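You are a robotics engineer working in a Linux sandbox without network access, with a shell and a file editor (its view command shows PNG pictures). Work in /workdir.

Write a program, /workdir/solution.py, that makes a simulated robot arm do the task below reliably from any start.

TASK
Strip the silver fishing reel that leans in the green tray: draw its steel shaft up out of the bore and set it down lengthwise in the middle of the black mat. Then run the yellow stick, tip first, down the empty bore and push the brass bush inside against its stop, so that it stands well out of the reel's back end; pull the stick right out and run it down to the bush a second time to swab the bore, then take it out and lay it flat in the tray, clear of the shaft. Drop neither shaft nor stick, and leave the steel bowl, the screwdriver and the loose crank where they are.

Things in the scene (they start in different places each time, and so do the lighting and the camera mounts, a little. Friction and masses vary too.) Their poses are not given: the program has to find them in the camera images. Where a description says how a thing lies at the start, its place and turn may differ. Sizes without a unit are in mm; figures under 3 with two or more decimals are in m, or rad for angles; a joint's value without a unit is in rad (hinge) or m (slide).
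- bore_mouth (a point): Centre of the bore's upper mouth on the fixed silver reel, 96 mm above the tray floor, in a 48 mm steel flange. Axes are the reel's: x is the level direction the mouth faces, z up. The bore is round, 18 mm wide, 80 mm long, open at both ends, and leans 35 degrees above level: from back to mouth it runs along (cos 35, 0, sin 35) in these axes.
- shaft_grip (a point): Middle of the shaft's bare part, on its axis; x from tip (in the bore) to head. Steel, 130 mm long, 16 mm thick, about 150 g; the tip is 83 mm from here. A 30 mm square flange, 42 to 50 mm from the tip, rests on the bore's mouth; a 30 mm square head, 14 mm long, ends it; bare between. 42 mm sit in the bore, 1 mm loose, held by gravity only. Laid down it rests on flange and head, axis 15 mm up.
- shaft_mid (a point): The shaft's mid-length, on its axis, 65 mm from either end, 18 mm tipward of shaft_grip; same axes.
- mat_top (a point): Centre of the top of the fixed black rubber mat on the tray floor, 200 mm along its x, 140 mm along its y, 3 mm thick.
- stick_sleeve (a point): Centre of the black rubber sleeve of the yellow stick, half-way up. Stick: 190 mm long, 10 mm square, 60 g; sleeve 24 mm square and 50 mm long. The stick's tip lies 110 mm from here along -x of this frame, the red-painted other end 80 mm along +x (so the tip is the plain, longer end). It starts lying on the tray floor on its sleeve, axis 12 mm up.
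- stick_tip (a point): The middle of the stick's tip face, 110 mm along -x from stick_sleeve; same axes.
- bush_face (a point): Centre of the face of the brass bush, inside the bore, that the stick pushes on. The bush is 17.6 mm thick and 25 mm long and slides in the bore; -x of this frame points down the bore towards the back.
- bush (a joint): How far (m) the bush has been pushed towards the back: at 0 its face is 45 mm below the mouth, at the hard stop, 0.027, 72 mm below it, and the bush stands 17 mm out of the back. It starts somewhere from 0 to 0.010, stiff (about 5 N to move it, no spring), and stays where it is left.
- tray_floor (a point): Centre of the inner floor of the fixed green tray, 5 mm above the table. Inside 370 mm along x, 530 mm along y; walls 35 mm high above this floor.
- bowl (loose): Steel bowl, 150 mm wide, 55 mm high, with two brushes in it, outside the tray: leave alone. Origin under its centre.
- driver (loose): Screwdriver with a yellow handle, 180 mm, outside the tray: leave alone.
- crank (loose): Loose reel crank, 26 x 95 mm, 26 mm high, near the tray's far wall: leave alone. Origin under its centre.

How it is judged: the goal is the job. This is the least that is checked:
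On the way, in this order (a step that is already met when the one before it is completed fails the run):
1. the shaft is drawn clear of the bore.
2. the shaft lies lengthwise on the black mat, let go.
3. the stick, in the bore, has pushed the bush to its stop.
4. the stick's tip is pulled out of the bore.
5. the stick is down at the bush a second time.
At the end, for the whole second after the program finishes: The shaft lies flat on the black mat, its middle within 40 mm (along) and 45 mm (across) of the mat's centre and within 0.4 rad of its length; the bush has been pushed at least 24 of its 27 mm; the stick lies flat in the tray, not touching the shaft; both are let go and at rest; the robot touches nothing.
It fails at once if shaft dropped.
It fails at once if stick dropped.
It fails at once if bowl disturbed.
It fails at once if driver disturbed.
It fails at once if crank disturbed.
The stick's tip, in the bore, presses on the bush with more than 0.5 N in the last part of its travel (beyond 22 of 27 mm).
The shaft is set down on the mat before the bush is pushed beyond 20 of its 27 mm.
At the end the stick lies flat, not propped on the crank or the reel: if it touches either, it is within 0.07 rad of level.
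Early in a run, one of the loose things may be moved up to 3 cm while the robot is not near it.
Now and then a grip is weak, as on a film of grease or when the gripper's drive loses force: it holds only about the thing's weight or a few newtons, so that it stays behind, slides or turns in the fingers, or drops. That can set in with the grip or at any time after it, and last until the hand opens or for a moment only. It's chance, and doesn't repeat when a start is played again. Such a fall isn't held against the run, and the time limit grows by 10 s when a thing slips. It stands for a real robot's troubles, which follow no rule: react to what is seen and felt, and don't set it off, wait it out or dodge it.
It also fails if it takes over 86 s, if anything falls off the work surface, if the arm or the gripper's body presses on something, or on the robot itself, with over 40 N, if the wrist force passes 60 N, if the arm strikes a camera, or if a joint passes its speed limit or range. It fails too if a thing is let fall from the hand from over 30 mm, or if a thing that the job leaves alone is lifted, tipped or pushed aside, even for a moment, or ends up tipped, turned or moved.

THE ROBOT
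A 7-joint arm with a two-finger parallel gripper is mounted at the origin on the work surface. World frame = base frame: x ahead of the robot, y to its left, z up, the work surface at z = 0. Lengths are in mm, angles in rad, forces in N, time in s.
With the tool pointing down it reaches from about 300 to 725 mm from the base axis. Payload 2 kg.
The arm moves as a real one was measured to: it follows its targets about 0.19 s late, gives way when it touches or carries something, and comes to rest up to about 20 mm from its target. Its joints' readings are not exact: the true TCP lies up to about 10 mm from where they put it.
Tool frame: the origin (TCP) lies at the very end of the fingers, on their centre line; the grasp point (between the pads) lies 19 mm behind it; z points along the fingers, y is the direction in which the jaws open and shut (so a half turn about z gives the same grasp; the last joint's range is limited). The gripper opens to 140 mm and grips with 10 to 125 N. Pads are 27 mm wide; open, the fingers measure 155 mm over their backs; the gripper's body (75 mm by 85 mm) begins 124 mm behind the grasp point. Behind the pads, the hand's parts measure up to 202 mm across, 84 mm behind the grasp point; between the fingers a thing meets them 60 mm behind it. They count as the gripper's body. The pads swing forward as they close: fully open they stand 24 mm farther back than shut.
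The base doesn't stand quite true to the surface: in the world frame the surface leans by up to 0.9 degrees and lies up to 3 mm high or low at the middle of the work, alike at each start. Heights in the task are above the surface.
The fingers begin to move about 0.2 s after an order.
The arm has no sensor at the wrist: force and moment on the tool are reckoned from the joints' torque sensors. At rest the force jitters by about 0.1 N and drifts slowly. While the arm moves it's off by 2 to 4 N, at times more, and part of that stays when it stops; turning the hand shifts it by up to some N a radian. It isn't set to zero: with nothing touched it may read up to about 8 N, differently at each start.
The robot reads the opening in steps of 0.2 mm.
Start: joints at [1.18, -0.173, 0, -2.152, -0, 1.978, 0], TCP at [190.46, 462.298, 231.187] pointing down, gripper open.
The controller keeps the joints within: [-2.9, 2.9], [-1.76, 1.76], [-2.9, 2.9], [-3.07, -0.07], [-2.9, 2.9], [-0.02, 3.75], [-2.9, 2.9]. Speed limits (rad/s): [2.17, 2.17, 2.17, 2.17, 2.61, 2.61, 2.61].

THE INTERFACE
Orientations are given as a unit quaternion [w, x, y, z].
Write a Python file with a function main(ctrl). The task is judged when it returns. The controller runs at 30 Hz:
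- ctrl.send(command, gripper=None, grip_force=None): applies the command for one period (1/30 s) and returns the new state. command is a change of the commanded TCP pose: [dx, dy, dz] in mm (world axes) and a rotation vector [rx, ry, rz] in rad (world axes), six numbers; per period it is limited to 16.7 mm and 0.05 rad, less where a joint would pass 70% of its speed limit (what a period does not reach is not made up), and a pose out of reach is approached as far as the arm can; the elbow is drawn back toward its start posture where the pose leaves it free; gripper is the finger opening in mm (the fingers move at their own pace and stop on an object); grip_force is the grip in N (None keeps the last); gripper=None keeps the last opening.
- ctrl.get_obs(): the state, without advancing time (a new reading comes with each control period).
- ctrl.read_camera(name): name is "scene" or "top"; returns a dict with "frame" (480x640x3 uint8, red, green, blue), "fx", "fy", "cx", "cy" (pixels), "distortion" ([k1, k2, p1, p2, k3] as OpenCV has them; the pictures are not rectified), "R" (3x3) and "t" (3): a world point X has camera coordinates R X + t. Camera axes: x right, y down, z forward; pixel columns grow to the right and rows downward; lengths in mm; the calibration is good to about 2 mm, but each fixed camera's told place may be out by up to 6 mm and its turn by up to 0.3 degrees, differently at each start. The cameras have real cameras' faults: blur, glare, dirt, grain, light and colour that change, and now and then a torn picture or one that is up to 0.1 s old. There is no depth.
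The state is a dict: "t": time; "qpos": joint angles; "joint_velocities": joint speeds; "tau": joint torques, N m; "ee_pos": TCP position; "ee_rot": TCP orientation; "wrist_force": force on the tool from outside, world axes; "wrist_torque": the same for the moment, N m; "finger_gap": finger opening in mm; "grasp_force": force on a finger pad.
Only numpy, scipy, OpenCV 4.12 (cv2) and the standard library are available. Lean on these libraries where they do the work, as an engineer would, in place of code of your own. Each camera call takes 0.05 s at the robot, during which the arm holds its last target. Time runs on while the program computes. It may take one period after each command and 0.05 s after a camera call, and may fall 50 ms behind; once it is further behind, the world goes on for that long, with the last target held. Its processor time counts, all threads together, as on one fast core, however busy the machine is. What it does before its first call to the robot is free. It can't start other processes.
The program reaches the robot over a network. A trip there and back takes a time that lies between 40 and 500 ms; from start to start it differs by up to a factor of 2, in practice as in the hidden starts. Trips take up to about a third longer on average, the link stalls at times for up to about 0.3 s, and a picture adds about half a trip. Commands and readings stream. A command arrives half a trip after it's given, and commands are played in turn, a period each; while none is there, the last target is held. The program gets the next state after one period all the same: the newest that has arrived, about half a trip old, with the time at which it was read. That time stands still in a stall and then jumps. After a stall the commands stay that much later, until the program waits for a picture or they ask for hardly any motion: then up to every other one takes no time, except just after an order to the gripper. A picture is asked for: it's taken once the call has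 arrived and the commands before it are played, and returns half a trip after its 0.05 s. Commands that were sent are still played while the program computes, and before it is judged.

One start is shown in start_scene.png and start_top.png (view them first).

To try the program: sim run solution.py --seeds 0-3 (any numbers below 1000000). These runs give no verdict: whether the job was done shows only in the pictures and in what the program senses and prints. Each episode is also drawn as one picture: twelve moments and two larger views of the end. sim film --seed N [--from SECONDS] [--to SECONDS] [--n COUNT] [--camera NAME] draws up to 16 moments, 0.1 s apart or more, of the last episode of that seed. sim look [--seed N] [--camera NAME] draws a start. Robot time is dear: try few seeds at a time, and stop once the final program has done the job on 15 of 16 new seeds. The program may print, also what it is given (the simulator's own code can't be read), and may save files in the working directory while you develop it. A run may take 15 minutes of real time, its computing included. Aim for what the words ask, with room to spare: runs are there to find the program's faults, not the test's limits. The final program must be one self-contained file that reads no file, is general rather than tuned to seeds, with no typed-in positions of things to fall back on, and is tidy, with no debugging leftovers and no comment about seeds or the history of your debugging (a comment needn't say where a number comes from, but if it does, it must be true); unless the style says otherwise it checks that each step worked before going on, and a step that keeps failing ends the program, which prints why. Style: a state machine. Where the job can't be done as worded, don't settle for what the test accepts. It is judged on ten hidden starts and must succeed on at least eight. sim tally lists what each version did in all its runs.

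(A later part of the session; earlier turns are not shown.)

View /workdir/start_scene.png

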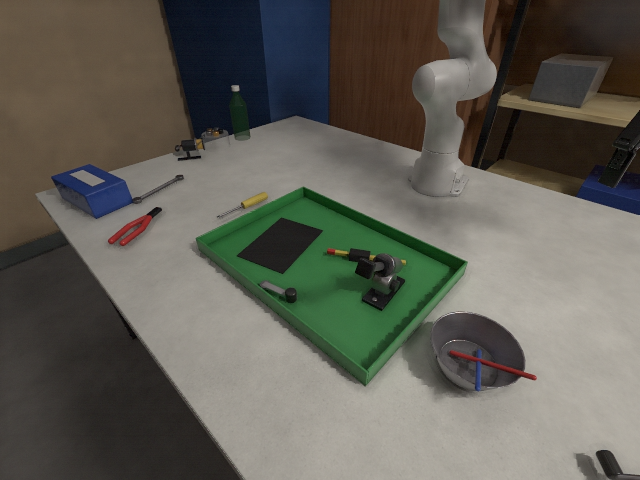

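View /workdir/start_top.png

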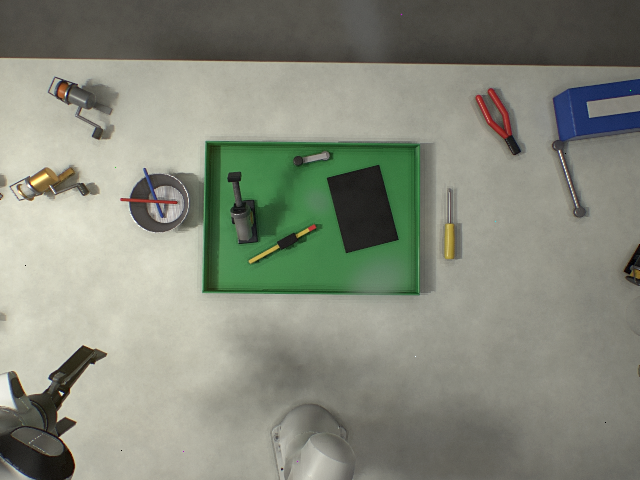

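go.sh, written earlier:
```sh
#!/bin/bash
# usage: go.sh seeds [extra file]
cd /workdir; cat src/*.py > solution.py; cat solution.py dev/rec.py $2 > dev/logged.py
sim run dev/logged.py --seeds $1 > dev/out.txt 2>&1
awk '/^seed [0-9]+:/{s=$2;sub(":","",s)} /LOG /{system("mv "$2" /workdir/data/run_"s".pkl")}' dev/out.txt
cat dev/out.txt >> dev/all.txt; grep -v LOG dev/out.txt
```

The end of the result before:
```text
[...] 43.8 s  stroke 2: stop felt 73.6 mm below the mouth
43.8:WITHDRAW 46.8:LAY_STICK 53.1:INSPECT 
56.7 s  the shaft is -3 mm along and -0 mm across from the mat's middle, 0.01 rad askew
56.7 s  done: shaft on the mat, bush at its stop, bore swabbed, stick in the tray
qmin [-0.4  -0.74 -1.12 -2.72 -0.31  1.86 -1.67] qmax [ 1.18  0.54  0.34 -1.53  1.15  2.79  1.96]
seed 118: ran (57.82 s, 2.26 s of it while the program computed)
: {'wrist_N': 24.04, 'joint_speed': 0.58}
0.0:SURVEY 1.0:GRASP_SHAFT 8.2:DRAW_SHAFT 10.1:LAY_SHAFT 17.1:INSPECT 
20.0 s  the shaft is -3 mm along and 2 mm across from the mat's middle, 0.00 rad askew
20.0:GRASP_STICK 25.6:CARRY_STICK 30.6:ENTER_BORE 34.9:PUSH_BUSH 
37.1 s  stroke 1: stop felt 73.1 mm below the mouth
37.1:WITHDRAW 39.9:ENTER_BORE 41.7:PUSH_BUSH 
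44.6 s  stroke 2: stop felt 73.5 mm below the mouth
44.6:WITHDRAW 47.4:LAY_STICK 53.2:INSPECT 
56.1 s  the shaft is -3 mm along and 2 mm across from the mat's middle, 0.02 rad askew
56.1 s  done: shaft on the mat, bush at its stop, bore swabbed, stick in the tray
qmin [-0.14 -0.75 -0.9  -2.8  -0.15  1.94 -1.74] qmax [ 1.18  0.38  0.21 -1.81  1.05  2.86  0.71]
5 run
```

```bash
cd /workdir; wc -l src/*; cat > dev/inj2.py <<'E'

# ---- fault injection: the fingers are eased until the grip is only about the thing's weight
_PLAN={2385:('CARRY_STICK',1.0,23.9,.42),3162:('CARRY_STICK',1.0,23.9,.6),20652:('DRAW_SHAFT',0,15.9,1.1)}
_S={'n':0}
def _inject(c,cmd,k):
    p=_PLAN.get(int(c.name.split('_')[-1][:-4])//100) if hasattr(c,'name') else None
    if not p: return k
    t0=[t for t,s in _LOG['say'] if s==p[0]];o=c.job.arm.obs
    if _S['n']==0 and t0 and o['t']>=t0[0]+p[1]: _S.update(n=1,g=p[2]);print('INJECT');return dict(k,gripper=p[2] if p[2]>20 else 18)
    if _S['n']>0:
        _S['n']+=1
        if 'gripper' in k: _S['n']=-1
        elif p[2]<20:
            if _S['n']==27: return dict(k,gripper=p[2])
        elif _S['n']%11==0 and _S['n']>15 and o['grasp_force']>p[3]*1.1:
            _S['g']+=min(.05,.03*(o['grasp_force']-p[3]));print('   f %.2f'%o['grasp_force'],end='');return dict(k,gripper=_S['g'])
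    return k
E
dev/go.sh 6,7 dev/inj2.py | grep -v 'fingers T\|^        s'
```

```text
  166 src/a_geometry.py
  391 src/b_vision.py
  323 src/c_arm.py
  142 src/d_plan.py
  491 src/e_job.py
 1513 total
seed 6: ran (70.86 s, 3.12 s of it while the program computed)
  peaks (forces smoothed over 0.04 s; joint_speed as a share of its limit): {'wrist_N': 22.35, 'joint_speed': 0.61}
  printed:
      0.0 s  SURVEY
      0.9 s  GRASP_SHAFT
      7.7 s  DRAW_SHAFT
    INJECT
      9.6 s  LAY_SHAFT
            held False sup 0.23 moved [0. 0. 0.] [0. 0. 0.] tip [-70.03 141.31 109.92] cpu 0.82
     17.4 s  INSPECT
            stick [ 86.88 184.39  12.1 ] yaw -0.31 tilt -0.003 sup 0.80 cpu 0.23
            shaft [114.86  62.66  17.27] yaw 0.14 tilt -0.003 cpu 0.15
     20.4 s  the shaft is -109 mm along and 14 mm across from the mat's middle, 0.24 rad askew
     20.4 s  GRASP_SHAFT
     26.4 s  LAY_SHAFT
            held True sup 0.64 moved [ 0.77 -0.04 -1.58] [-0.    4.95 -0.04] tip [-66.77 142.18 112.96] cpu 0.08
     32.4 s  INSPECT
            stick [ 86.72 184.44  12.02] yaw -0.31 tilt -0.004 sup 0.81 cpu 0.26
            shaft [ 7.73 83.33 17.78] yaw -0.10 tilt -0.001 cpu 0.14
     35.2 s  the shaft is -0 mm along and -0 mm across from the mat's middle, 0.00 rad askew
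     35.2 s  GRASP_STICK
     41.2 s  CARRY_STICK
            held True sup 0.86 moved [ 1.62 -3.21 -4.07] [ 0.   -0.51 -0.09] tip [34.7  -1.25 -3.62] cpu 0.09
     45.1 s  ENTER_BORE
            held True sup 0.85 moved [0.99 1.26 0.56] [0.   0.14 0.23] tip [16.35  2.05  1.2 ] cpu 0.08
     48.6 s  PUSH_BUSH
     50.9 s  stroke 1: stop felt 72.9 mm below the mouth
     50.9 s  WITHDRAW
            held True sup 0.84 moved [1.13 2.24 0.54] [-0.   -0.28  0.23] tip [19.54  3.19 -2.17] cpu 0.07
     53.7 s  ENTER_BORE
     55.5 s  PUSH_BUSH
     58.1 s  stroke 2: stop felt 73.3 mm below the mouth
     58.1 s  WITHDRAW
            held True sup 0.85 moved [0.13 1.23 0.21] [ 0.   -0.04 -0.19] tip [18.27  0.95  1.21] cpu 0.08
     60.3 s  LAY_STICK
            held True sup 0.88 moved [-0.32 -4.51  0.1 ] [-0.   -0.09 -0.22] tip [ -29.23 -101.18   80.54] cpu 0.06
     66.0 s  INSPECT
            stick [  61.64 -175.92   11.81] yaw -0.26 tilt -0.002 sup 0.87 cpu 0.20
            shaft [ 7.04 83.46 17.43] yaw -0.10 tilt 0.000 cpu 0.19
     69.1 s  the shaft is 1 mm along and -0 mm across from the mat's middle, 0.00 rad askew
     69.1 s  done: shaft on the mat, bush at its stop, bore swabbed, stick in the tray
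    qmin [-0.36 -0.7  -0.36 -2.74 -0.27  1.87 -0.24] qmax [ 1.18  0.54  0.11 -1.54  0.28  3.27  0.6 ]
seed 7: ran (76.54 s, 4.36 s of it while the program computed)
  peaks (forces smoothed over 0.04 s; joint_speed as a share of its limit): {'wrist_N': 20.82, 'joint_speed': 0.59}
  printed:
      0.0 s  SURVEY
      0.9 s  GRASP_SHAFT
      7.7 s  DRAW_SHAFT
      9.3 s  LAY_SHAFT
            held True sup 0.73 moved [-8.46 -0.19 -9.58] [-0.    6.16 -0.1 ] tip [ 12.25 232.57  43.65] cpu 0.43
     12.9 s  the shaft has moved in the fingers
     17.0 s  INSPECT
            stick [45.12 51.43 12.29] yaw 1.42 tilt 0.008 sup 0.98 cpu 0.25
            shaft [ 84.89 173.7   17.2 ] yaw 0.23 tilt -0.004 cpu 0.15
     19.9 s  the shaft is 10 mm along and 6 mm across from the mat's middle, 0.03 rad askew
     19.9 s  GRASP_STICK
     25.4 s  CARRY_STICK
    INJECT
       f 3.52   f 2.93   f 2.36   f 1.86   f 1.42   f 1.15        held False sup 0.30 moved [0. 0. 0.] [0. 0. 0.] tip [35.74 -0.68  0.9 ] cpu 0.57
     30.4 s  CARRY_STICK failed: the stick cannot be made out in the hand
     30.4 s  RECOVER
            held False sup 0.29 moved [0. 0. 0.] [0. 0. 0.] tip [35.73 -0.86  0.91] cpu 0.63
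     31.8 s  LAY_STICK
            held False sup 0.18 moved [0. 0. 0.] [0. 0. 0.] tip [ 17.98 -79.24  52.88] cpu 0.54
       f 2.67 38.5 s  INSPECT
            stick [127.58 -99.12  27.55] yaw -0.10 tilt 0.203 sup 0.90 cpu 0.23
            shaft [ 85.04 173.86  17.32] yaw 0.23 tilt -0.001 cpu 0.13
     41.4 s  the shaft is 10 mm along and 6 mm across from the mat's middle, 0.04 rad askew
     41.4 s  GRASP_STICK
     48.6 s  CARRY_STICK
            held True sup 0.86 moved [ 2.23  1.96 -2.32] [-0.   -0.4  -0.31] tip [31.83  0.97 -2.67] cpu 0.09
     51.8 s  ENTER_BORE
            held True sup 0.85 moved [0.18 0.44 0.2 ] [ 0.    0.02 -0.19] tip [13.79  0.17  0.22] cpu 0.08
     54.8 s  PUSH_BUSH
     57.3 s  stroke 1: stop felt 72.4 mm below the mouth
     57.3 s  WITHDRAW
            held True sup 0.84 moved [-0.14 -0.73 -0.18] [-0.    0.22 -0.21] tip [18.62 -0.58 -0.46] cpu 0.07
     59.6 s  ENTER_BORE
     61.7 s  PUSH_BUSH
     64.1 s  stroke 2: stop felt 72.8 mm below the mouth
     64.1 s  WITHDRAW
            held True sup 0.83 moved [-0.66 -1.21 -0.45] [ 0.    0.11 -0.14] tip [17.19 -0.4   0.06] cpu 0.07
     66.2 s  LAY_STICK
            held True sup 0.83 moved [-0.87 -1.92  2.16] [ 0.   -0.99  0.28] tip [ 16.41 -80.99  52.82] cpu 0.07
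     71.8 s  INSPECT
            stick [  58.85 -158.62   11.88] yaw -0.00 tilt -0.001 sup 0.91 cpu 0.22
            shaft [ 85.06 173.88  17.4 ] yaw 0.23 tilt 0.001 cpu 0.13
     74.8 s  the shaft is 10 mm along and 6 mm across from the mat's middle, 0.04 rad askew
     74.8 s  done: shaft on the mat, bush at its stop, bore swabbed, stick in the tray
    qmin [-0.35 -0.82 -0.38 -2.85 -0.36  1.93 -1.38] qmax [ 1.18  0.46  0.08 -1.67  0.32  3.27  0.16]
seed 6 drawn, picture: /workdir/pics/film_39_6.png
seed 7 drawn, picture: /workdir/pics/film_39_7.png
2 run
```

```bash
cd /workdir; cp data/run_6.pkl data/run_6a.pkl; cp data/run_7.pkl data/run_7a.pkl; python3 dev/show.py 6a 9 21; cp pics/m.png pics/m2.png; python3 dev/show.py 7a 9 42; python3 - <<'E'
import cv2,numpy as np,pickle
a=cv2.imread('pics/m2.png')[:,:666];b=cv2.imread('pics/m.png')
cv2.imwrite('pics/m.png',np.hstack([a[:,:333],b[:666,:333],b[:666,999:],b[666:,:333]]))
for s,a,b in(('6a',7.5,17.5),('7a',28,38.5)):
    print([(round(x[0]['t'],1),round(x[0]['finger_gap'],1),round(x[0]['grasp_force'],1)) for x in pickle.load(open(f'data/run_{s}.pkl','rb'))['steps'][::12] if a<x[0]['t']<b])
E
```

View /workdir/pics/m.png

```text
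[(7.5, 13.9, 28.2), (7.9, 11.5, 70.9), (8.3, 17.9, 0.0), (8.7, 17.9, 1.2), (9.1, 15.9, 1.2), (9.5, 15.9, 1.5), (9.9, 15.9, 1.0), (10.3, 15.9, 1.1), (10.7, 15.9, 1.1), (11.1, 15.9, 0.0), (11.5, 15.9, 0.0), (11.9, 15.9, 0.0), (13.0, 15.9, 0.0), (14.1, 15.9, 0.0), (14.5, 15.9, 0.0), (14.9, 15.9, 0.0), (15.3, 15.9, 0.0), (15.7, 15.9, 0.0), (16.1, 15.9, 0.0), (16.4, 15.9, 0.0), (16.9, 15.9, 4.4), (17.2, 31.9, 0.0)]
[(28.0, 23.9, 2.4), (28.4, 24.2, 1.8), (28.8, 24.2, 1.4), (29.2, 24.2, 1.1), (30.7, 24.2, 0.0), (32.3, 24.2, 0.0), (32.7, 24.2, 0.0), (33.1, 24.2, 0.0), (33.5, 24.2, 0.0), (33.9, 24.2, 0.0), (34.3, 24.2, 0.0), (35.7, 24.2, 0.0), (36.1, 24.2, 0.0), (36.5, 24.2, 0.0), (36.9, 24.2, 0.0), (37.3, 24.2, 0.0), (37.7, 24.2, 0.0), (38.1, 24.2, 2.7)]
```

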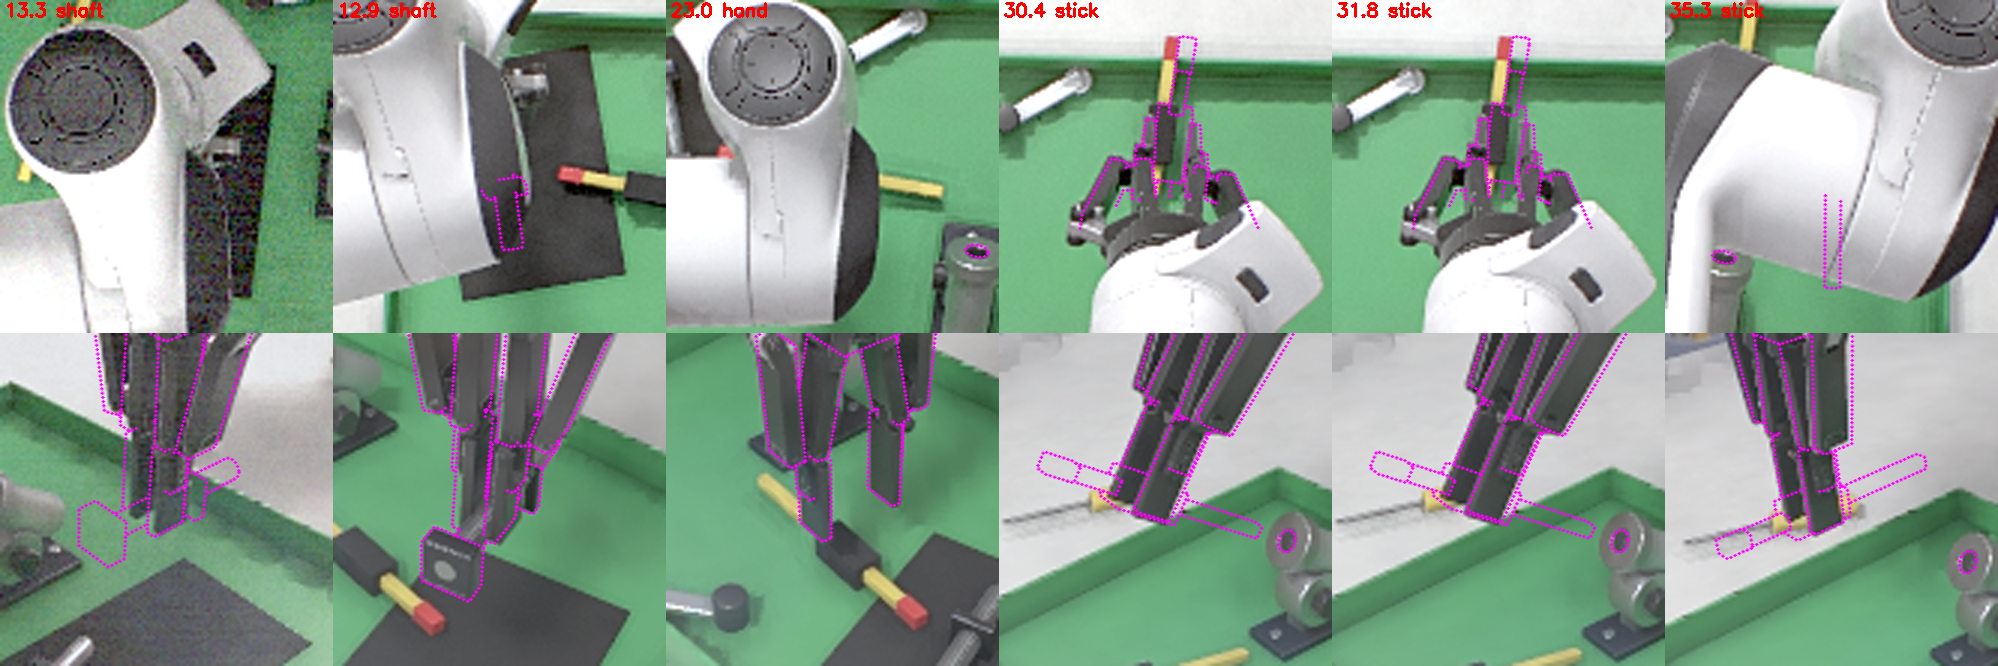

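```bash
cd /workdir; python3 - <<'E'
import sys,re;sys.path.insert(0,'dev');from ed import Ed
with Ed('c_arm.py') as e:
    e.r("        self.width = None  # of what is held\n","        self.width = None  # of what is held\n        self.untouched = 0  # periods since the pads last felt anything\n")
    e.r('''        if self.width is not None and self.gap < self.width - 5:''','''        self.untouched = 0 if self.obs["grasp_force"] > 0.05 else self.untouched + 1
        if self.width is not None and (self.gap < self.width - 5 or self.is_empty):''')
    e.r('''    @property
    def hand(''','''    @property
    def is_empty(self):
        return self.gap < 5 or self.untouched > 12

    @property
    def hand(''')
with Ed('e_job.py') as e:
    e.d('has_moved','''
def has_moved(a, b):
    step = minus(a, b)
    return norm(step[:3]) > 7 or norm(step[3:]) > 0.08
''')
    e.r('''    def sight_fingers(''','''    def across_sight(self, offset):
        """The part of an offset at the tool that lies across the scene camera's line of sight."""
        ray = minus(self.cameras["scene"].pose, self.arm.pose)[:3]
        return offset - ray * (offset @ ray) / (ray @ ray)

    def sight_fingers(''')
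    e.r('''        if self.calibrated:
            ray = minus(views[1].camera.pose, seen)[:3]
            offset -= ray * (offset @ ray) / (ray @ ray)
        self.arm.correct(offset)''','''        self.arm.correct(self.across_sight(offset) if self.calibrated else offset)''')
    e.r('''        if self.sight_held() and has_moved(self.hold, hold, 12):
''','''        self.sight_held()
        slip = minus(self.held_pose, arm.pose @ inv(hold))
        if norm(self.across_sight(slip[:3])) > 8 or norm(slip[3:]) > 0.12:
''')
    e.r("if item and arm.gap > 5:","if item and not arm.is_empty:")
    e.r('''    def travel(self, goal):
        """Go to a pose high enough to pass over the reel and whatever stands in it or hangs from the hand."""''','''    def travel(self, goal):
        """Go to a pose; unless it is close by, on a path that clears the reel and whatever stands in it."""''')
    e.r('''            self.arm.move(shift(z=50) @ self.arm.goal, 280)
''','''            self.arm.move(shift(z=60) @ self.arm.goal, 280)
            self.arm.hold(0.2)
''')
    e.r('''        central = abs(on_mat[:2, 3]).max() < (24 if self.arm.obs["t"] < TIME_LIMIT / 3 else 34)''','''        time_to_spare = self.arm.obs["t"] < TIME_LIMIT / 3
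        central = abs(on_mat[:2, 3]).max() < (24 if time_to_spare else 34)''')
    e.r('''        self.misses = 0
''','''        self.misses = 0  # spirals that did not find the mouth
''')
    e.r('''        return State.CARRY_STICK

    def push''','''        return State.CARRY_STICK  # measure the hold again

    def push''')
    e.r('''    def survey(self):
''','''    def survey(self):
        """Find everything in the tray, and make the two cameras agree about it."""
''')
    e.r('''    def grasp_stick(self):
''','''    def grasp_stick(self):
        """Pick the stick up: for the bore, or only to move it if it is in the way or lies the wrong way round."""
''')
with Ed('b_vision.py') as e:
    e.r('(-15, 15), [0])), grid((-76, 20)','(-15, 15), [0])),\n                                    grid((-76, 20)')
with Ed('d_plan.py') as e:
    e.r('''    return shift(x=along) @ turn(y=pitch) @ turn(x=np.pi) @ turn(z=np.pi * flipped) @ shift(z=PAD_OVERLAP - 9 * abs(pitch))''','''    overlap = PAD_OVERLAP - 9 * abs(pitch)  # a leaning pad's corner reaches lower
    return shift(x=along) @ turn(y=pitch) @ turn(x=np.pi) @ turn(z=np.pi * flipped) @ shift(z=overlap)''')
    e.r("best first, each with its distance from the middle plus a charge for crowding.","best first, with their costs: distance from the middle plus crowding.")
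E
cat > dev/inj3.py <<'E'

# ---- fault injection: an off-centre hold, eased for a moment so that the stick swings
_S={'n':0};_pg=plan_grasp
def plan_grasp(item,*a):
    return _pg(item._replace(holds=(24,)) if item is THE_STICK and _S['n']==0 else item,*a)
def _inject(c,cmd,k):
    t0=[t for t,s in _LOG['say'] if s=='CARRY_STICK'];o=c.job.arm.obs
    if _S['n']==0 and t0 and o['t']>=t0[0]+1.5: _S['n']=1;print('INJECT');return dict(k,gripper=24.12)
    if _S['n']>0:
        _S['n']+=1
        if _S['n']==32: return dict(k,gripper=0)
    return k
E
dev/go.sh 3 dev/inj3.py | grep -v 'fingers T'; awk 'length>120{print FILENAME": "FNR}' src/*.py
```

```text
seed 3: ran (54.38 s, 2.2 s of it while the program computed)
  peaks (forces smoothed over 0.04 s; joint_speed as a share of its limit): {'wrist_N': 20.95, 'joint_speed': 0.59}
  printed:
      0.0 s  SURVEY
      0.9 s  GRASP_SHAFT
      7.7 s  DRAW_SHAFT
      9.3 s  LAY_SHAFT
            held True sup 0.79 moved [-0.12 -1.03 -1.05] [-0.01 -0.5   0.17] tip [ -51.21 -190.71   97.33] cpu 0.08
     15.0 s  INSPECT
            stick [ 60.54 209.91  11.87] yaw -0.11 tilt 0.001 sup 0.97 cpu 0.28
            shaft [ -32.8  -143.76   17.52] yaw 0.13 tilt 0.001 cpu 0.14
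     17.8 s  the shaft is 2 mm along and 1 mm across from the mat's middle, 0.01 rad askew
     17.8 s  GRASP_STICK
     23.9 s  CARRY_STICK
    INJECT
            held True sup 0.74 moved [ 0.34 -3.63 -3.13] [-0.   -0.43 -0.81] tip [30.95 -1.39 -3.  ] cpu 0.07
     27.5 s  ENTER_BORE
            held True sup 0.74 moved [-0.01  0.61  0.25] [ 0.    0.01 -0.48] tip [15.37  2.36 -0.25] cpu 0.06
     30.3 s  PUSH_BUSH
     32.7 s  stroke 1: stop felt 73.4 mm below the mouth
     32.7 s  WITHDRAW
            held True sup 0.71 moved [0.99 0.91 0.14] [ 0.    0.17 -0.46] tip [19.1   1.73 -0.11] cpu 0.06
     34.9 s  ENTER_BORE
     37.0 s  the tip met the flange; feeling for the mouth
     39.5 s  PUSH_BUSH
     42.2 s  stroke 2: stop felt 73.4 mm below the mouth
     42.2 s  WITHDRAW
            held True sup 0.74 moved [0.98 1.49 0.15] [-0.    0.16 -0.87] tip [19.71  0.12 -1.01] cpu 0.06
     44.3 s  LAY_STICK
            held True sup 0.81 moved [-0.82  3.19  1.12] [-0.   -0.8  -0.63] tip [-1.08 88.83 62.47] cpu 0.05
     49.8 s  INSPECT
            stick [ 59.24 121.77  11.9 ] yaw 0.01 tilt 0.001 sup 0.97 cpu 0.29
            shaft [ -32.76 -143.29   17.29] yaw 0.12 tilt 0.003 cpu 0.13
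     52.6 s  the shaft is 2 mm along and 2 mm across from the mat's middle, 0.02 rad askew
     52.6 s  done: shaft on the mat, bush at its stop, bore swabbed, stick in the tray
    qmin [-0.29 -0.76 -0.24 -2.81 -0.42  1.89 -0.44] qmax [ 1.18  0.54  0.31 -1.55  0.09  3.27  0.49]
seed 3 drawn, picture: /workdir/pics/film_40_3.png
1 run
```

```bash
cd /workdir && cat src/*.py | diff - solution.py && echo same; sed -n 1,520p solution.py
```

```bash
cd /workdir && sed -n 521,1010p solution.py
```

```bash
cd /workdir && sed -n 1011,1600p solution.py
```

```text
same
"""Strip a fishing reel: shaft onto the mat, stick twice down the bore, stick back into the tray.

The file has five parts: geometry, vision, the arm, planning, and the state machine (class Job).
Lengths are in mm, angles in rad, forces in N. A pose is a 4x4 matrix in the world frame.
"""
import itertools
from collections import Counter, deque, namedtuple
from enum import Enum, auto
from functools import cache, cached_property

import cv2
import numpy as np
from scipy.optimize import least_squares
from scipy.spatial import ConvexHull
from scipy.spatial.transform import Rotation

cv2.setNumThreads(1)

# ---------------------------------------------------------------------------- geometry

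UP = np.array([0.0, 0.0, 1.0])


def shift(x=0.0, y=0.0, z=0.0):
    pose = np.eye(4)
    pose[:3, 3] = x, y, z
    return pose


def turn(x=0.0, y=0.0, z=0.0):
    pose = np.eye(4)
    pose[:3, :3] = cv2.Rodrigues(np.array([x, y, z], float))[0]
    return pose


def nudged(pose, step):
    """The pose moved by a shift and a rotation vector given in its own axes."""
    return pose @ shift(*step[:3]) @ turn(*step[3:])


def plus(pose, step):
    """The pose moved by a shift and a rotation vector given in world axes."""
    moved = turn(*step[3:]) @ pose
    moved[:3, 3] = pose[:3, 3] + step[:3]
    return moved


def minus(a, b):
    """The step for which plus(b, step) is a."""
    return np.r_[a[:3, 3] - b[:3, 3], Rotation.from_matrix(a[:3, :3] @ b[:3, :3].T).as_rotvec()]


def carry(pose, points):
    """Points of a frame in the world; a stack of poses gives a stack of point sets."""
    moved = np.asarray(points, float) @ np.swapaxes(pose[..., :3, :3], -1, -2)
    return moved + (pose[:3, 3] if pose.ndim == 2 else pose[:, None, :3, 3])


def heading(pose):
    return np.arctan2(pose[..., 1, 0], pose[..., 0, 0])


def bearing(pose):
    return np.arctan2(pose[..., 1, 3], pose[..., 0, 3])


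def raised(pose, height):
    """The pose lifted to a height, if it is lower."""
    return shift(z=max(0, height - pose[2, 3])) @ pose


def wrap(angle):
    return (angle + np.pi) % (2 * np.pi) - np.pi


def grid(*axes):
    return np.stack(np.meshgrid(*axes, indexing="ij"), -1).reshape(-1, len(axes)).astype(float)


def pose_grid(places, turns):
    """Every one of the turns at every one of the places."""
    poses = np.tile(np.array(turns), (len(places), 1, 1))
    poses[:, :3, 3] = np.repeat(places, len(turns), axis=0)
    return poses


inv = np.linalg.inv
norm = np.linalg.norm


class Part:
    """A convex solid. `cue` names the View picture in which its outline is sought (None: it only hides)."""

    def __init__(self, corners, cue):
        self.corners, self.cue = corners, cue
        self.planes = np.unique(ConvexHull(corners).equations.round(5), axis=0)

    def distance(self, points):
        """Distance to the nearest face plane, negative inside."""
        return (points @ self.planes[:, :3].T + self.planes[:, 3]).max(-1)

    def hides(self, points, eye):
        start = points @ self.planes[:, :3].T + self.planes[:, 3] + 0.2
        rate = (eye - points) @ self.planes[:, :3].T + 1e-9
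        cross = -start / rate
        return np.where(rate < 0, cross, 0).max(1).clip(0) < np.where(rate > 0, cross, 1).min(1)


def box(xs, ys, zs, cue="colour"):
    return Part(grid(xs, ys, zs), cue)


def bar(x0, x1, width, cue="colour"):
    return box((x0, x1), (-width / 2, width / 2), (-width / 2, width / 2), cue)


def rod(x0, x1, width, pose=np.eye(4), cue="colour"):
    x, angle = grid((x0, x1), np.arange(24) * np.pi / 12).T
    return Part(carry(pose, np.c_[x, width / 2 * np.cos(angle), width / 2 * np.sin(angle)]), cue)


# Frames: tray and reel on the tray floor (the reel's under its mouth), mat under its centre,
# shaft at shaft_grip, stick at stick_sleeve. BORE is at the mouth, with x pointing out of it.
LEAN = np.radians(35)
BORE = shift(z=96) @ turn(y=-LEAN)
SHAFT_SEAT = BORE @ shift(z=-1.2) @ turn(y=0.045) @ shift(x=41)  # the loose shaft droops
SHAFT_MIDDLE = shift(x=-18)
SHAFT_REVERSED = SHAFT_MIDDLE @ turn(z=np.pi) @ inv(SHAFT_MIDDLE)
STOP_DEPTH = 72.0
MAT_HEIGHT = 3.0
TRAY_HALF = np.array([185.0, 265.0])
WALL_HEIGHT = 35.0

TRAY = [box((-190, 190), (-270, 270), (-5, WALL_HEIGHT), "green")]
WALLS = [box(xs, ys, (0, WALL_HEIGHT), None) for s in (-1, 1)
         for xs, ys in (((185 * s, 190 * s), (-270, 270)), ((-190, 190), (265 * s, 270 * s)))]
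MAT = [box((-100, 100), (-70, 70), (0, MAT_HEIGHT))]
DRUM = shift(-20.5, 0, 37.5) @ turn(z=np.pi / 2)
REEL = [rod(-13.5, 0, 47.5, BORE), rod(-79.5, -6, 37.5, BORE), rod(-17.5, 17.5, 48, DRUM), rod(15, 30, 22, DRUM),
        box((-82.5, 27.2), (-24.5, 24.5), (0, 8))]
SHAFT = [rod(-83, 40, 16), bar(-41, -33, 30), bar(33, 47, 30)]
STICK = [bar(-110, -25, 10, "warm"), bar(25, 62, 10, "warm"), bar(59, 80.4, 11.2, "warm"), bar(-25, 25, 24, "dark")]
FOREARM = [rod(-70, 384, 150, turn(y=np.pi / 2), None)]
CRANK = [box((-48, 48), (-13, 13), (0, 26))]


@cache
def hand_parts(gap):
    """The gripper in the tool frame: each finger's pad and linkage, the palm, the body and, last, the wrist."""
    half = gap / 2
    end = np.sqrt(100 ** 2 - (half - 5) ** 2) - 100  # the pads swing back as they open
    inner, outer = (half + 8, end - 69.5), (half + 25, end - 77.5)
    links = [((half + 4.3, end), (half + 4.3, end - 66), 7, 26.5),  # from, to, thickness, width
             ((half + 8, end - 35), (half + 8, end - 70), 10.5, 15),
             (inner, (12.7, -172), 9.5, 28),
             (inner, outer, 11, 13),
             ((outer[0], outer[1] + 5), (49.5 + half / 4, -160), 11, 24)]
    parts = []
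    for (a, b, thickness, width), side in itertools.product(links, (-1, 1)):
        along = np.subtract(b, a)
        across = along[::-1] * [1, -1] / norm(along) * thickness / 2
        section = [point + sign * across for point in (a, b) for sign in (-1, 1)]
        parts.append(Part(np.array([(x, side * y, z) for x in (-width / 2, width / 2) for y, z in section]), "finger"))
    palm = Part(np.r_[grid((-22, 22), (-23, 23), [-147.5]), grid((-22, 22), (-41, 41), [-175])], "finger")
    behind = turn(y=np.pi / 2)
    return parts + [palm, rod(172, 245, 80, behind, None), rod(240, 480, 150, behind, None)]


# ---------------------------------------------------------------------------- vision


class Camera:
    """A fixed camera: its lens and its pose."""

    def __init__(self, shot):
        self.focal = np.array([shot["fx"], shot["fy"]])
        self.centre = np.array([shot["cx"], shot["cy"]])
        self.distortion = np.asarray(shot["distortion"], float)
        self.pose = inv(np.vstack([np.c_[shot["R"], shot["t"]], [0, 0, 0, 1]]))
        self.first = None  # the View of the start, against which changes are judged

    def project(self, points, pose=None):
        """Pixels of world points (cv2.projectPoints also makes a Jacobian, too slow for the searches)."""
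        pose = self.pose if pose is None else pose
        local = (points - pose[:3, 3]) @ pose[:3, :3]
        x, y = local[..., 0] / local[..., 2], local[..., 1] / local[..., 2]
        k1, k2, p1, p2, k3 = self.distortion
        r2 = x * x + y * y
        gain = 1 + r2 * (k1 + r2 * (k2 + r2 * k3)) + 2 * (p1 * y + p2 * x)
        return np.stack([x * gain + p2 * r2, y * gain + p1 * r2], -1) * self.focal + self.centre

    def onto(self, pixels, plane):
        """World points at which the pixels' rays meet the x-y plane of a pose."""
        matrix = np.vstack([np.c_[np.diag(self.focal), self.centre], [0, 0, 1]])
        flat = cv2.undistortPoints(np.asarray(pixels, float).reshape(-1, 1, 2), matrix, self.distortion)[:, 0]
        rays = np.c_[flat, np.ones(len(flat))] @ self.pose[:3, :3].T
        eye, normal = self.pose[:3, 3], plane[:3, 2]
        return eye + rays * ((plane[:3, 3] - eye) @ normal / (rays @ normal))[:, None]


class View:
    """A camera's picture, balanced so that the work surface is white, and the cues drawn from it."""

    def __init__(self, camera, frames):
        self.camera = camera
        if len(frames) == 3:  # the median of three gets rid of a torn picture
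            a, b, c = frames
            frames = [np.maximum(np.minimum(a, b), np.minimum(np.maximum(a, b), c))]
        picture = np.mean(frames, axis=0, dtype=np.float32)
        sample = picture[120::8, 120:560:8].reshape(-1, 3)
        light = sample.min(1)
        self.colour = picture / np.median(sample[light >= np.median(light)], axis=0).clip(1)

    @cached_property
    def haze_gain(self):
        """What glare and dirt take from the contrast, judged by how light the darkest spot nearby is."""
        darkest = cv2.erode(cv2.resize(self.colour, None, fx=0.25, fy=0.25, interpolation=cv2.INTER_AREA).min(2),
                            np.ones((11, 11), np.uint8))
        veil = (cv2.blur(darkest, (9, 9)) - 0.1).clip(0, 0.4)
        return cv2.resize((1 - veil) ** -2, self.colour.shape[1::-1])

    @cached_property
    def dark(self):
        return -np.sqrt(self.colour[..., 1] + 0.03)

    @cached_property
    def change(self):
        """Difference from the first picture, less the flicker that runs along the rows."""
        change = np.sqrt(self.colour + 0.03) - np.sqrt(self.camera.first.colour + 0.03)
        return change - np.median(change[:, 100:540:8], axis=1, keepdims=True)

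    @cached_property
    def changed(self):
        size = cv2.transform(abs(cv2.GaussianBlur(self.change, (0, 0), 0.8)), np.ones((1, 3), np.float32))
        return (size / 0.25 - 0.2).clip(0, 1) * self.solid

    @cached_property
    def arrived(self):
        """Grey things that were not in the tray at the start. Shadows only darken, so they do not count."""
        first = self.camera.first
        lighter = (cv2.GaussianBlur(self.change[..., 0], (0, 0), 0.8) / 0.07 - 0.15).clip(0, 1)
        return np.maximum(1 - first.solid, lighter) * self.solid * (1 - self.yellow)

    @cached_property
    def warm(self):
        return self.colour[..., 0] - self.colour[..., 2]

    @cached_property
    def smooth(self):
        return cv2.split(cv2.GaussianBlur(self.colour, (0, 0), 0.8))

    @cached_property
    def green(self):
        red, green, blue = self.smooth
        return (green - np.maximum(red, blue)) / (green + 0.15)

    @cached_property
    def solid(self):
        """1 where something covers the green of the tray, 0 where nothing does; judged locally, for glare."""
        coarse = cv2.resize(self.green, None, fx=1 / 8, fy=1 / 8, interpolation=cv2.INTER_AREA)
        coarse = cv2.morphologyEx(coarse, cv2.MORPH_CLOSE, np.ones((13, 13), np.uint8))
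        bare = cv2.resize(coarse, self.green.shape[::-1]).clip(0.08)
        return (1.6 - 2.2 * self.green / bare).clip(0, 1)

    @cached_property
    def yellow(self):
        red, green, blue = self.smooth
        return (4 * (np.minimum(red, green) - blue - 0.5 * abs(green - red)) / (green + 0.25) - 0.2).clip(0, 1)

    @cached_property
    def red(self):
        red, green, blue = self.smooth
        return (4 * (red - np.maximum(green, blue)) / (red + 0.25) - 0.5).clip(0, 1)

    def blank(self, cue, parts, pose, value=0.0):
        """Paint a known thing out of a cue, so that searches pass it over."""
        for part in parts:
            hull = cv2.convexHull(self.camera.project(carry(pose, part.corners)).round().astype(np.int32))
            cv2.fillConvexPoly(getattr(self, cue), hull, value)
            cv2.polylines(getattr(self, cue), [hull], True, value, 2)

    def at(self, cue, pixels):
        """A cue's values at an N x M array of pixels."""
        pixels = pixels.astype(np.float32)
        return np.concatenate([cv2.remap(getattr(self, cue), pixels[i:i + 30000], None, cv2.INTER_LINEAR,
                                         borderMode=cv2.BORDER_REPLICATE) for i in range(0, len(pixels), 30000)])


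def likeness(view, probes, poses):
    """How well each of the poses suits the picture. A probe is (cue, weight, points on the thing)."""
    return sum(weight * view.at(cue, view.camera.project(carry(poses, points))).mean(1)
               for cue, weight, points in probes)


def likeliest(views, probes, poses):
    scores = np.mean([likeness(view, probes, poses) for view in views], axis=0)
    return poses[scores.argmax()], scores.max()


MAT_PROBES = [("solid", 1, grid((-94, -45, 0, 45, 94), (-64, 0, 64), [0])),
              ("solid", -0.5, np.r_[grid((-108, 108), (-60, 0, 60), [0]), grid((-90, 0, 90), (-78, 78), [0])])]
REEL_PROBES = [("solid", 0.5, carry(BORE, np.r_[grid((25, 40, 55, 70), [0], [0]), grid([81], (-10, 10), [0])])),
               ("solid", 0.5, np.r_[carry(BORE, grid((-70, -40, -10), (-15, 15), [0])),
                                    grid((-76, 20), (-18, 18), [6])]),
               ("solid", -0.4, carry(BORE, np.r_[grid((50, 60), (-19, 19), [0]), [[112, 0, 0]]])),
               ("solid", -0.3, np.r_[grid((-70, 10), (-42, 42), [30]), grid([-95], (-15, 15), [6])])]
STICK_PROBES = [("yellow", 0.7, grid((-105, -92, -79, -66, -53, -42, -32, 32, 42, 53), [0], [0])),
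                ("red", 0.3, grid((66, 75), [0], [0])),
                ("yellow", -0.5, grid((-120, -16, 0, 16, 90), [0], [0])),
                ("yellow", -0.5, grid((-90, -50, 45), (-14, 14), [0]))]
LYING_SHAFT_PROBES = [
    ("arrived", 1, np.r_[grid(np.arange(-78, 45, 11), (-3, 3), [0]), grid((-37, 37, 43), (-11, 11), [0])]),
    ("arrived", -0.6, np.r_[grid((-72, -54, -18, 0, 18), (-15, 15), [0]), grid((-90, 54), (-4, 4), [0])])]
HELD_SHAFT_PROBES = [("changed", 1, np.r_[grid((-81, -68, -55, 22), (-4, 4), (-4, 4)),
                                          grid((-37, 35, 45), (-12, 12), (-12, 12))])]
CRANK_PROBES = [("solid", 1, grid((-40, -20, 0, 20, 40), (-4, 4), [10])),
                ("solid", -0.6, np.r_[grid((-30, 0, 30), (-22, 22), [10]), grid((-56, 56), (-4, 4), [10])])]

Edges = namedtuple("Edges", "camera points normals pixels weights")


def outline(camera, parts, pose, blockers):
    """Visible points along the parts' outlines, with their outward normals in the picture and their cues."""
    points, normals, cues = [], [], []
    for part in parts:
        if part.cue is None:
            continue
        pixels = camera.project(carry(pose, part.corners))
        ring = cv2.convexHull(pixels.astype(np.float32), returnPoints=False)[:, 0]
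        ahead = np.roll(ring, -1)
        sides = pixels[ahead] - pixels[ring]
        lengths = norm(sides, axis=1)
        ends = np.cumsum(lengths)
        along = np.arange(0.5, ends[-1], max(1.5, ends[-1] / 120))
        side = np.searchsorted(ends, along)
        left = ((ends[side] - along) / lengths[side])[:, None]
        points.append(left * part.corners[ring[side]] + (1 - left) * part.corners[ahead[side]])
        normals.append(sides[side, ::-1] * [1, -1] / lengths[side, None])
        cues += [part.cue] * len(side)
    points, normals = np.concatenate(points), np.concatenate(normals)
    seen = np.ones(len(points), bool)
    for others, other_pose in [(parts, pose), *blockers]:
        into = inv(other_pose)
        local, eye = carry(into @ pose, points), carry(into, camera.pose[:3, 3])
        for other in others:
            seen &= ~other.hides(local, eye)
    return points[seen], normals[seen], np.array(cues)[seen]


def contrast(view, cues, pixels, normals):
    """Contrast across N outline points, each tried at M pixels; 1 is a clear edge."""
    def fall(cue, rows):
        across, along = 0.75 * normals[rows, None], normals[rows, None, ::-1] * [0.5, -0.5]
        return sum(view.at(cue, spot - across) - view.at(cue, spot + across)
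                   for spot in (pixels[rows] - along, pixels[rows] + along)) / 0.24

    result = np.zeros(pixels.shape[:2])
    for cue in set(cues):
        rows = cues == cue
        if cue == "colour":
            result[rows] = norm(fall(cue, rows), axis=2)
        elif cue == "finger":  # an edge that was there at the start is not the hand's
            result[rows] = np.minimum(fall("dark", rows), norm(fall("change", rows), axis=2))
        else:
            result[rows] = fall(cue, rows)
        result[rows] *= view.at("haze_gain", pixels[rows].mean(1, keepdims=True))
    return result


def outline_scores(view, parts, pose, shifts, blockers):
    """For each shift of a pose, how many of its outline's points come to lie on edges."""
    points, normals, cues = (values[::3] for values in outline(view.camera, parts, pose, blockers))
    pixels = view.camera.project(carry(pose, points[:, None] + shifts))
    return np.tanh(contrast(view, cues, pixels, normals)).clip(0).sum(0)


def find_edges(view, parts, pose, reach, blockers=()):
    """For each outline point, the strongest edge of the picture within about `reach` pixels of it."""
    points, normals, cues = outline(view.camera, parts, pose, blockers)
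    pixels = view.camera.project(carry(pose, points))
    steps = np.arange(-2 * reach - 0.25, 2 * reach + 0.3, 0.5)
    lines = pixels[:, None] + steps[:, None] * normals[:, None]
    slope = contrast(view, cues, lines, normals)
    before, here, after = slope[:, :-2], slope[:, 1:-1], slope[:, 2:]
    offsets = steps[1:-1]
    strength = here.clip(0) * ((here >= before) & (here > after))
    best = np.arange(len(points)), (np.sqrt(strength) * np.exp(-0.5 * (offsets / reach) ** 2)).argmax(1)
    bend = (2 * here - before - after)[best].clip(1e-6)
    found = offsets[best[1]] + (0.25 * (after - before)[best] / bend).clip(-0.25, 0.25)
    return Edges(view.camera, points, normals, pixels + found[:, None] * normals, strength[best].clip(0, 1) ** 2)


def misfit(edges, pose, camera_pose=None):
    """Pixels by which the outline misses the edges found."""
    return ((edges.camera.project(carry(pose, edges.points), camera_pose) - edges.pixels) * edges.normals).sum(1)


def soften(errors, scale):
    """Errors whose squares sum to the Cauchy loss; unlike a loss set in the solver, this spares the priors."""
    return np.sign(errors) * scale * np.sqrt(np.log1p((errors / scale) ** 2))


def fit(views, parts, guess, spread, blockers=(), reaches=(2.5, 1.5, 1.0)):
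    """Fit a solid's outline to the views. `spread` is the doubt in the guess, along and about its own axes.

    Returns the pose and the share of the visible outline that lies on edges.
    """
    spread, x, pose = np.array(spread), np.zeros(6), guess
    for reach in reaches:
        found = [find_edges(view, parts, pose, reach, blockers) for view in views]

        def residuals(x):
            trial = nudged(guess, x * spread)
            return np.concatenate([e.weights * soften(misfit(e, trial), reach / 2) for e in found] + [x])

        x = least_squares(residuals, x, method="trf", ftol=1e-3, max_nfev=8).x
        pose = nudged(guess, x * spread)
    support = np.concatenate([e.weights * (abs(misfit(e, pose)) < 0.8) for e in found])
    return pose, support.sum() / max(len(support), 40)


def align_cameras(views, tray, things):
    """Fit the tray, the things on it and both cameras' poses together, so that the cameras agree.

    `things` is a list of (parts, pose). Corrects the cameras and returns the poses of tray and things.
    """
    told = [view.camera.pose for view in views]
    on_tray = [inv(tray) @ pose for _, pose in things]
    solids = [TRAY] + [parts for parts, _ in things]
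    spread = np.array([[3.5] * 3 + [0.003] * 3] * 2 + [[20, 20, 2.5, 0.01, 0.01, 0.05]]
                      + [[20, 20, 0, 0, 0, 0.2]] * len(things))
    free = spread > 0

    def unpack(x):
        steps = np.zeros(spread.shape)
        steps[free] = x * spread[free]
        floor = nudged(tray, steps[2])
        return ([nudged(pose, step) for pose, step in zip(told, steps)],
                [floor] + [nudged(floor @ pose, step) for pose, step in zip(on_tray, steps[3:])])

    x = np.zeros(free.sum())
    poses = unpack(x)[1]
    for reach, count in ((6, 1), (2.5, len(solids)), (1.5, len(solids)), (1, len(solids))):
        found = []
        for (v, view), k in itertools.product(enumerate(views), range(count)):
            blockers = [(WALLS, poses[0])] + [(solids[j], poses[j]) for j in range(1, count) if j != k]
            found.append((v, k, find_edges(view, solids[k], poses[k], reach, blockers if k else ())))

        def residuals(x):
            cameras, trial = unpack(x)
            return np.concatenate([(1 if k else 0.6) * e.weights * soften(misfit(e, trial[k], cameras[v]), reach / 2)
                                   for v, k, e in found] + [x])

        x = least_squares(residuals, x, ftol=1e-2, max_nfev=5).x
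        cameras, poses = unpack(x)
        for view, pose in zip(views, cameras):
            view.camera.pose = pose
    return poses


def find_tray(top):
    mask = cv2.morphologyEx((top.green > 0.07).astype(np.uint8), cv2.MORPH_OPEN, np.ones((3, 3), np.uint8))
    contours = cv2.findContours(mask, cv2.RETR_EXTERNAL, cv2.CHAIN_APPROX_SIMPLE)[0]
    if not contours:
        return None
    rim = top.camera.onto(max(contours, key=cv2.contourArea), shift(z=5 + WALL_HEIGHT))
    (x, y), sides, angle = cv2.minAreaRect(rim[:, :2].astype(np.float32))
    if norm(np.sort(sides) - 2 * TRAY_HALF) > 60:
        return None
    return shift(x, y, 5) @ turn(z=wrap(4 * np.radians(angle)) / 4)


def search_floor(views, tray, probes, height, wanted, pitch=5.0, count=60, margin=0.0):
    """The likeliest level pose at a height over the tray floor, among the places that `wanted` lets through."""
    axes = [np.arange(-half, half, pitch) for half in TRAY_HALF + margin]
    places = carry(tray, grid(*axes, [height]))
    places = places[wanted(places)]
    if not len(places):
        return None, 0.0
    step = 2 * np.pi / count
    pose, _ = likeliest(views[:1], probes, pose_grid(places, [tray @ turn(z=k * step) for k in range(count)]))
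    near = np.linspace(-1, 1, 7)
    return likeliest(views, probes, pose @ pose_grid(grid(near * pitch, near * pitch, [0]),
                                                     [turn(z=angle) for angle in near * step]))


def shows(view, cue, points):
    """A cue's values at world points."""
    return view.at(cue, view.camera.project(points)[:, None])[:, 0]


def find_mat(top, tray):
    patch = grid((-40, 0, 40), (-40, 0, 40), [0])
    return search_floor([top], tray, MAT_PROBES, 0, pitch=8,
                        wanted=lambda p: np.mean([shows(top, "solid", p + d) for d in patch], axis=0) > 0.6)


def find_reel(top, tray):
    return search_floor([top], tray, REEL_PROBES, 0, lambda p: shows(top, "solid", p + BORE[:3, 3]) > 0.5)


def find_crank(top, tray, last=None):
    def wanted(places):
        near = True if last is None else norm(places - last[:3, 3], axis=1) < 50
        return near & (shows(top, "solid", places + 10 * UP) > 0.25)
    return search_floor([top], tray, CRANK_PROBES, 0, wanted, count=30)


def find_lying_stick(views, tray, blockers=()):
    """The stick in or beside the tray, level or propped on something."""
    ring = 55 * np.array([turn(z=angle)[:3, 0] for angle in np.arange(0, 2 * np.pi, 0.12)])

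    def wanted(places):
        return views[0].at("yellow", views[0].camera.project(places[:, None] + ring)).max(1) > 0.4

    pose, score = search_floor(views[:1], tray, STICK_PROBES, 12, wanted, pitch=6, margin=60)
    if score < 0.5 or not blockers:
        return pose, score
    ray = carry(inv(pose), views[0].camera.pose[:3, 3])
    heights = np.arange(-5, 60, 5)
```

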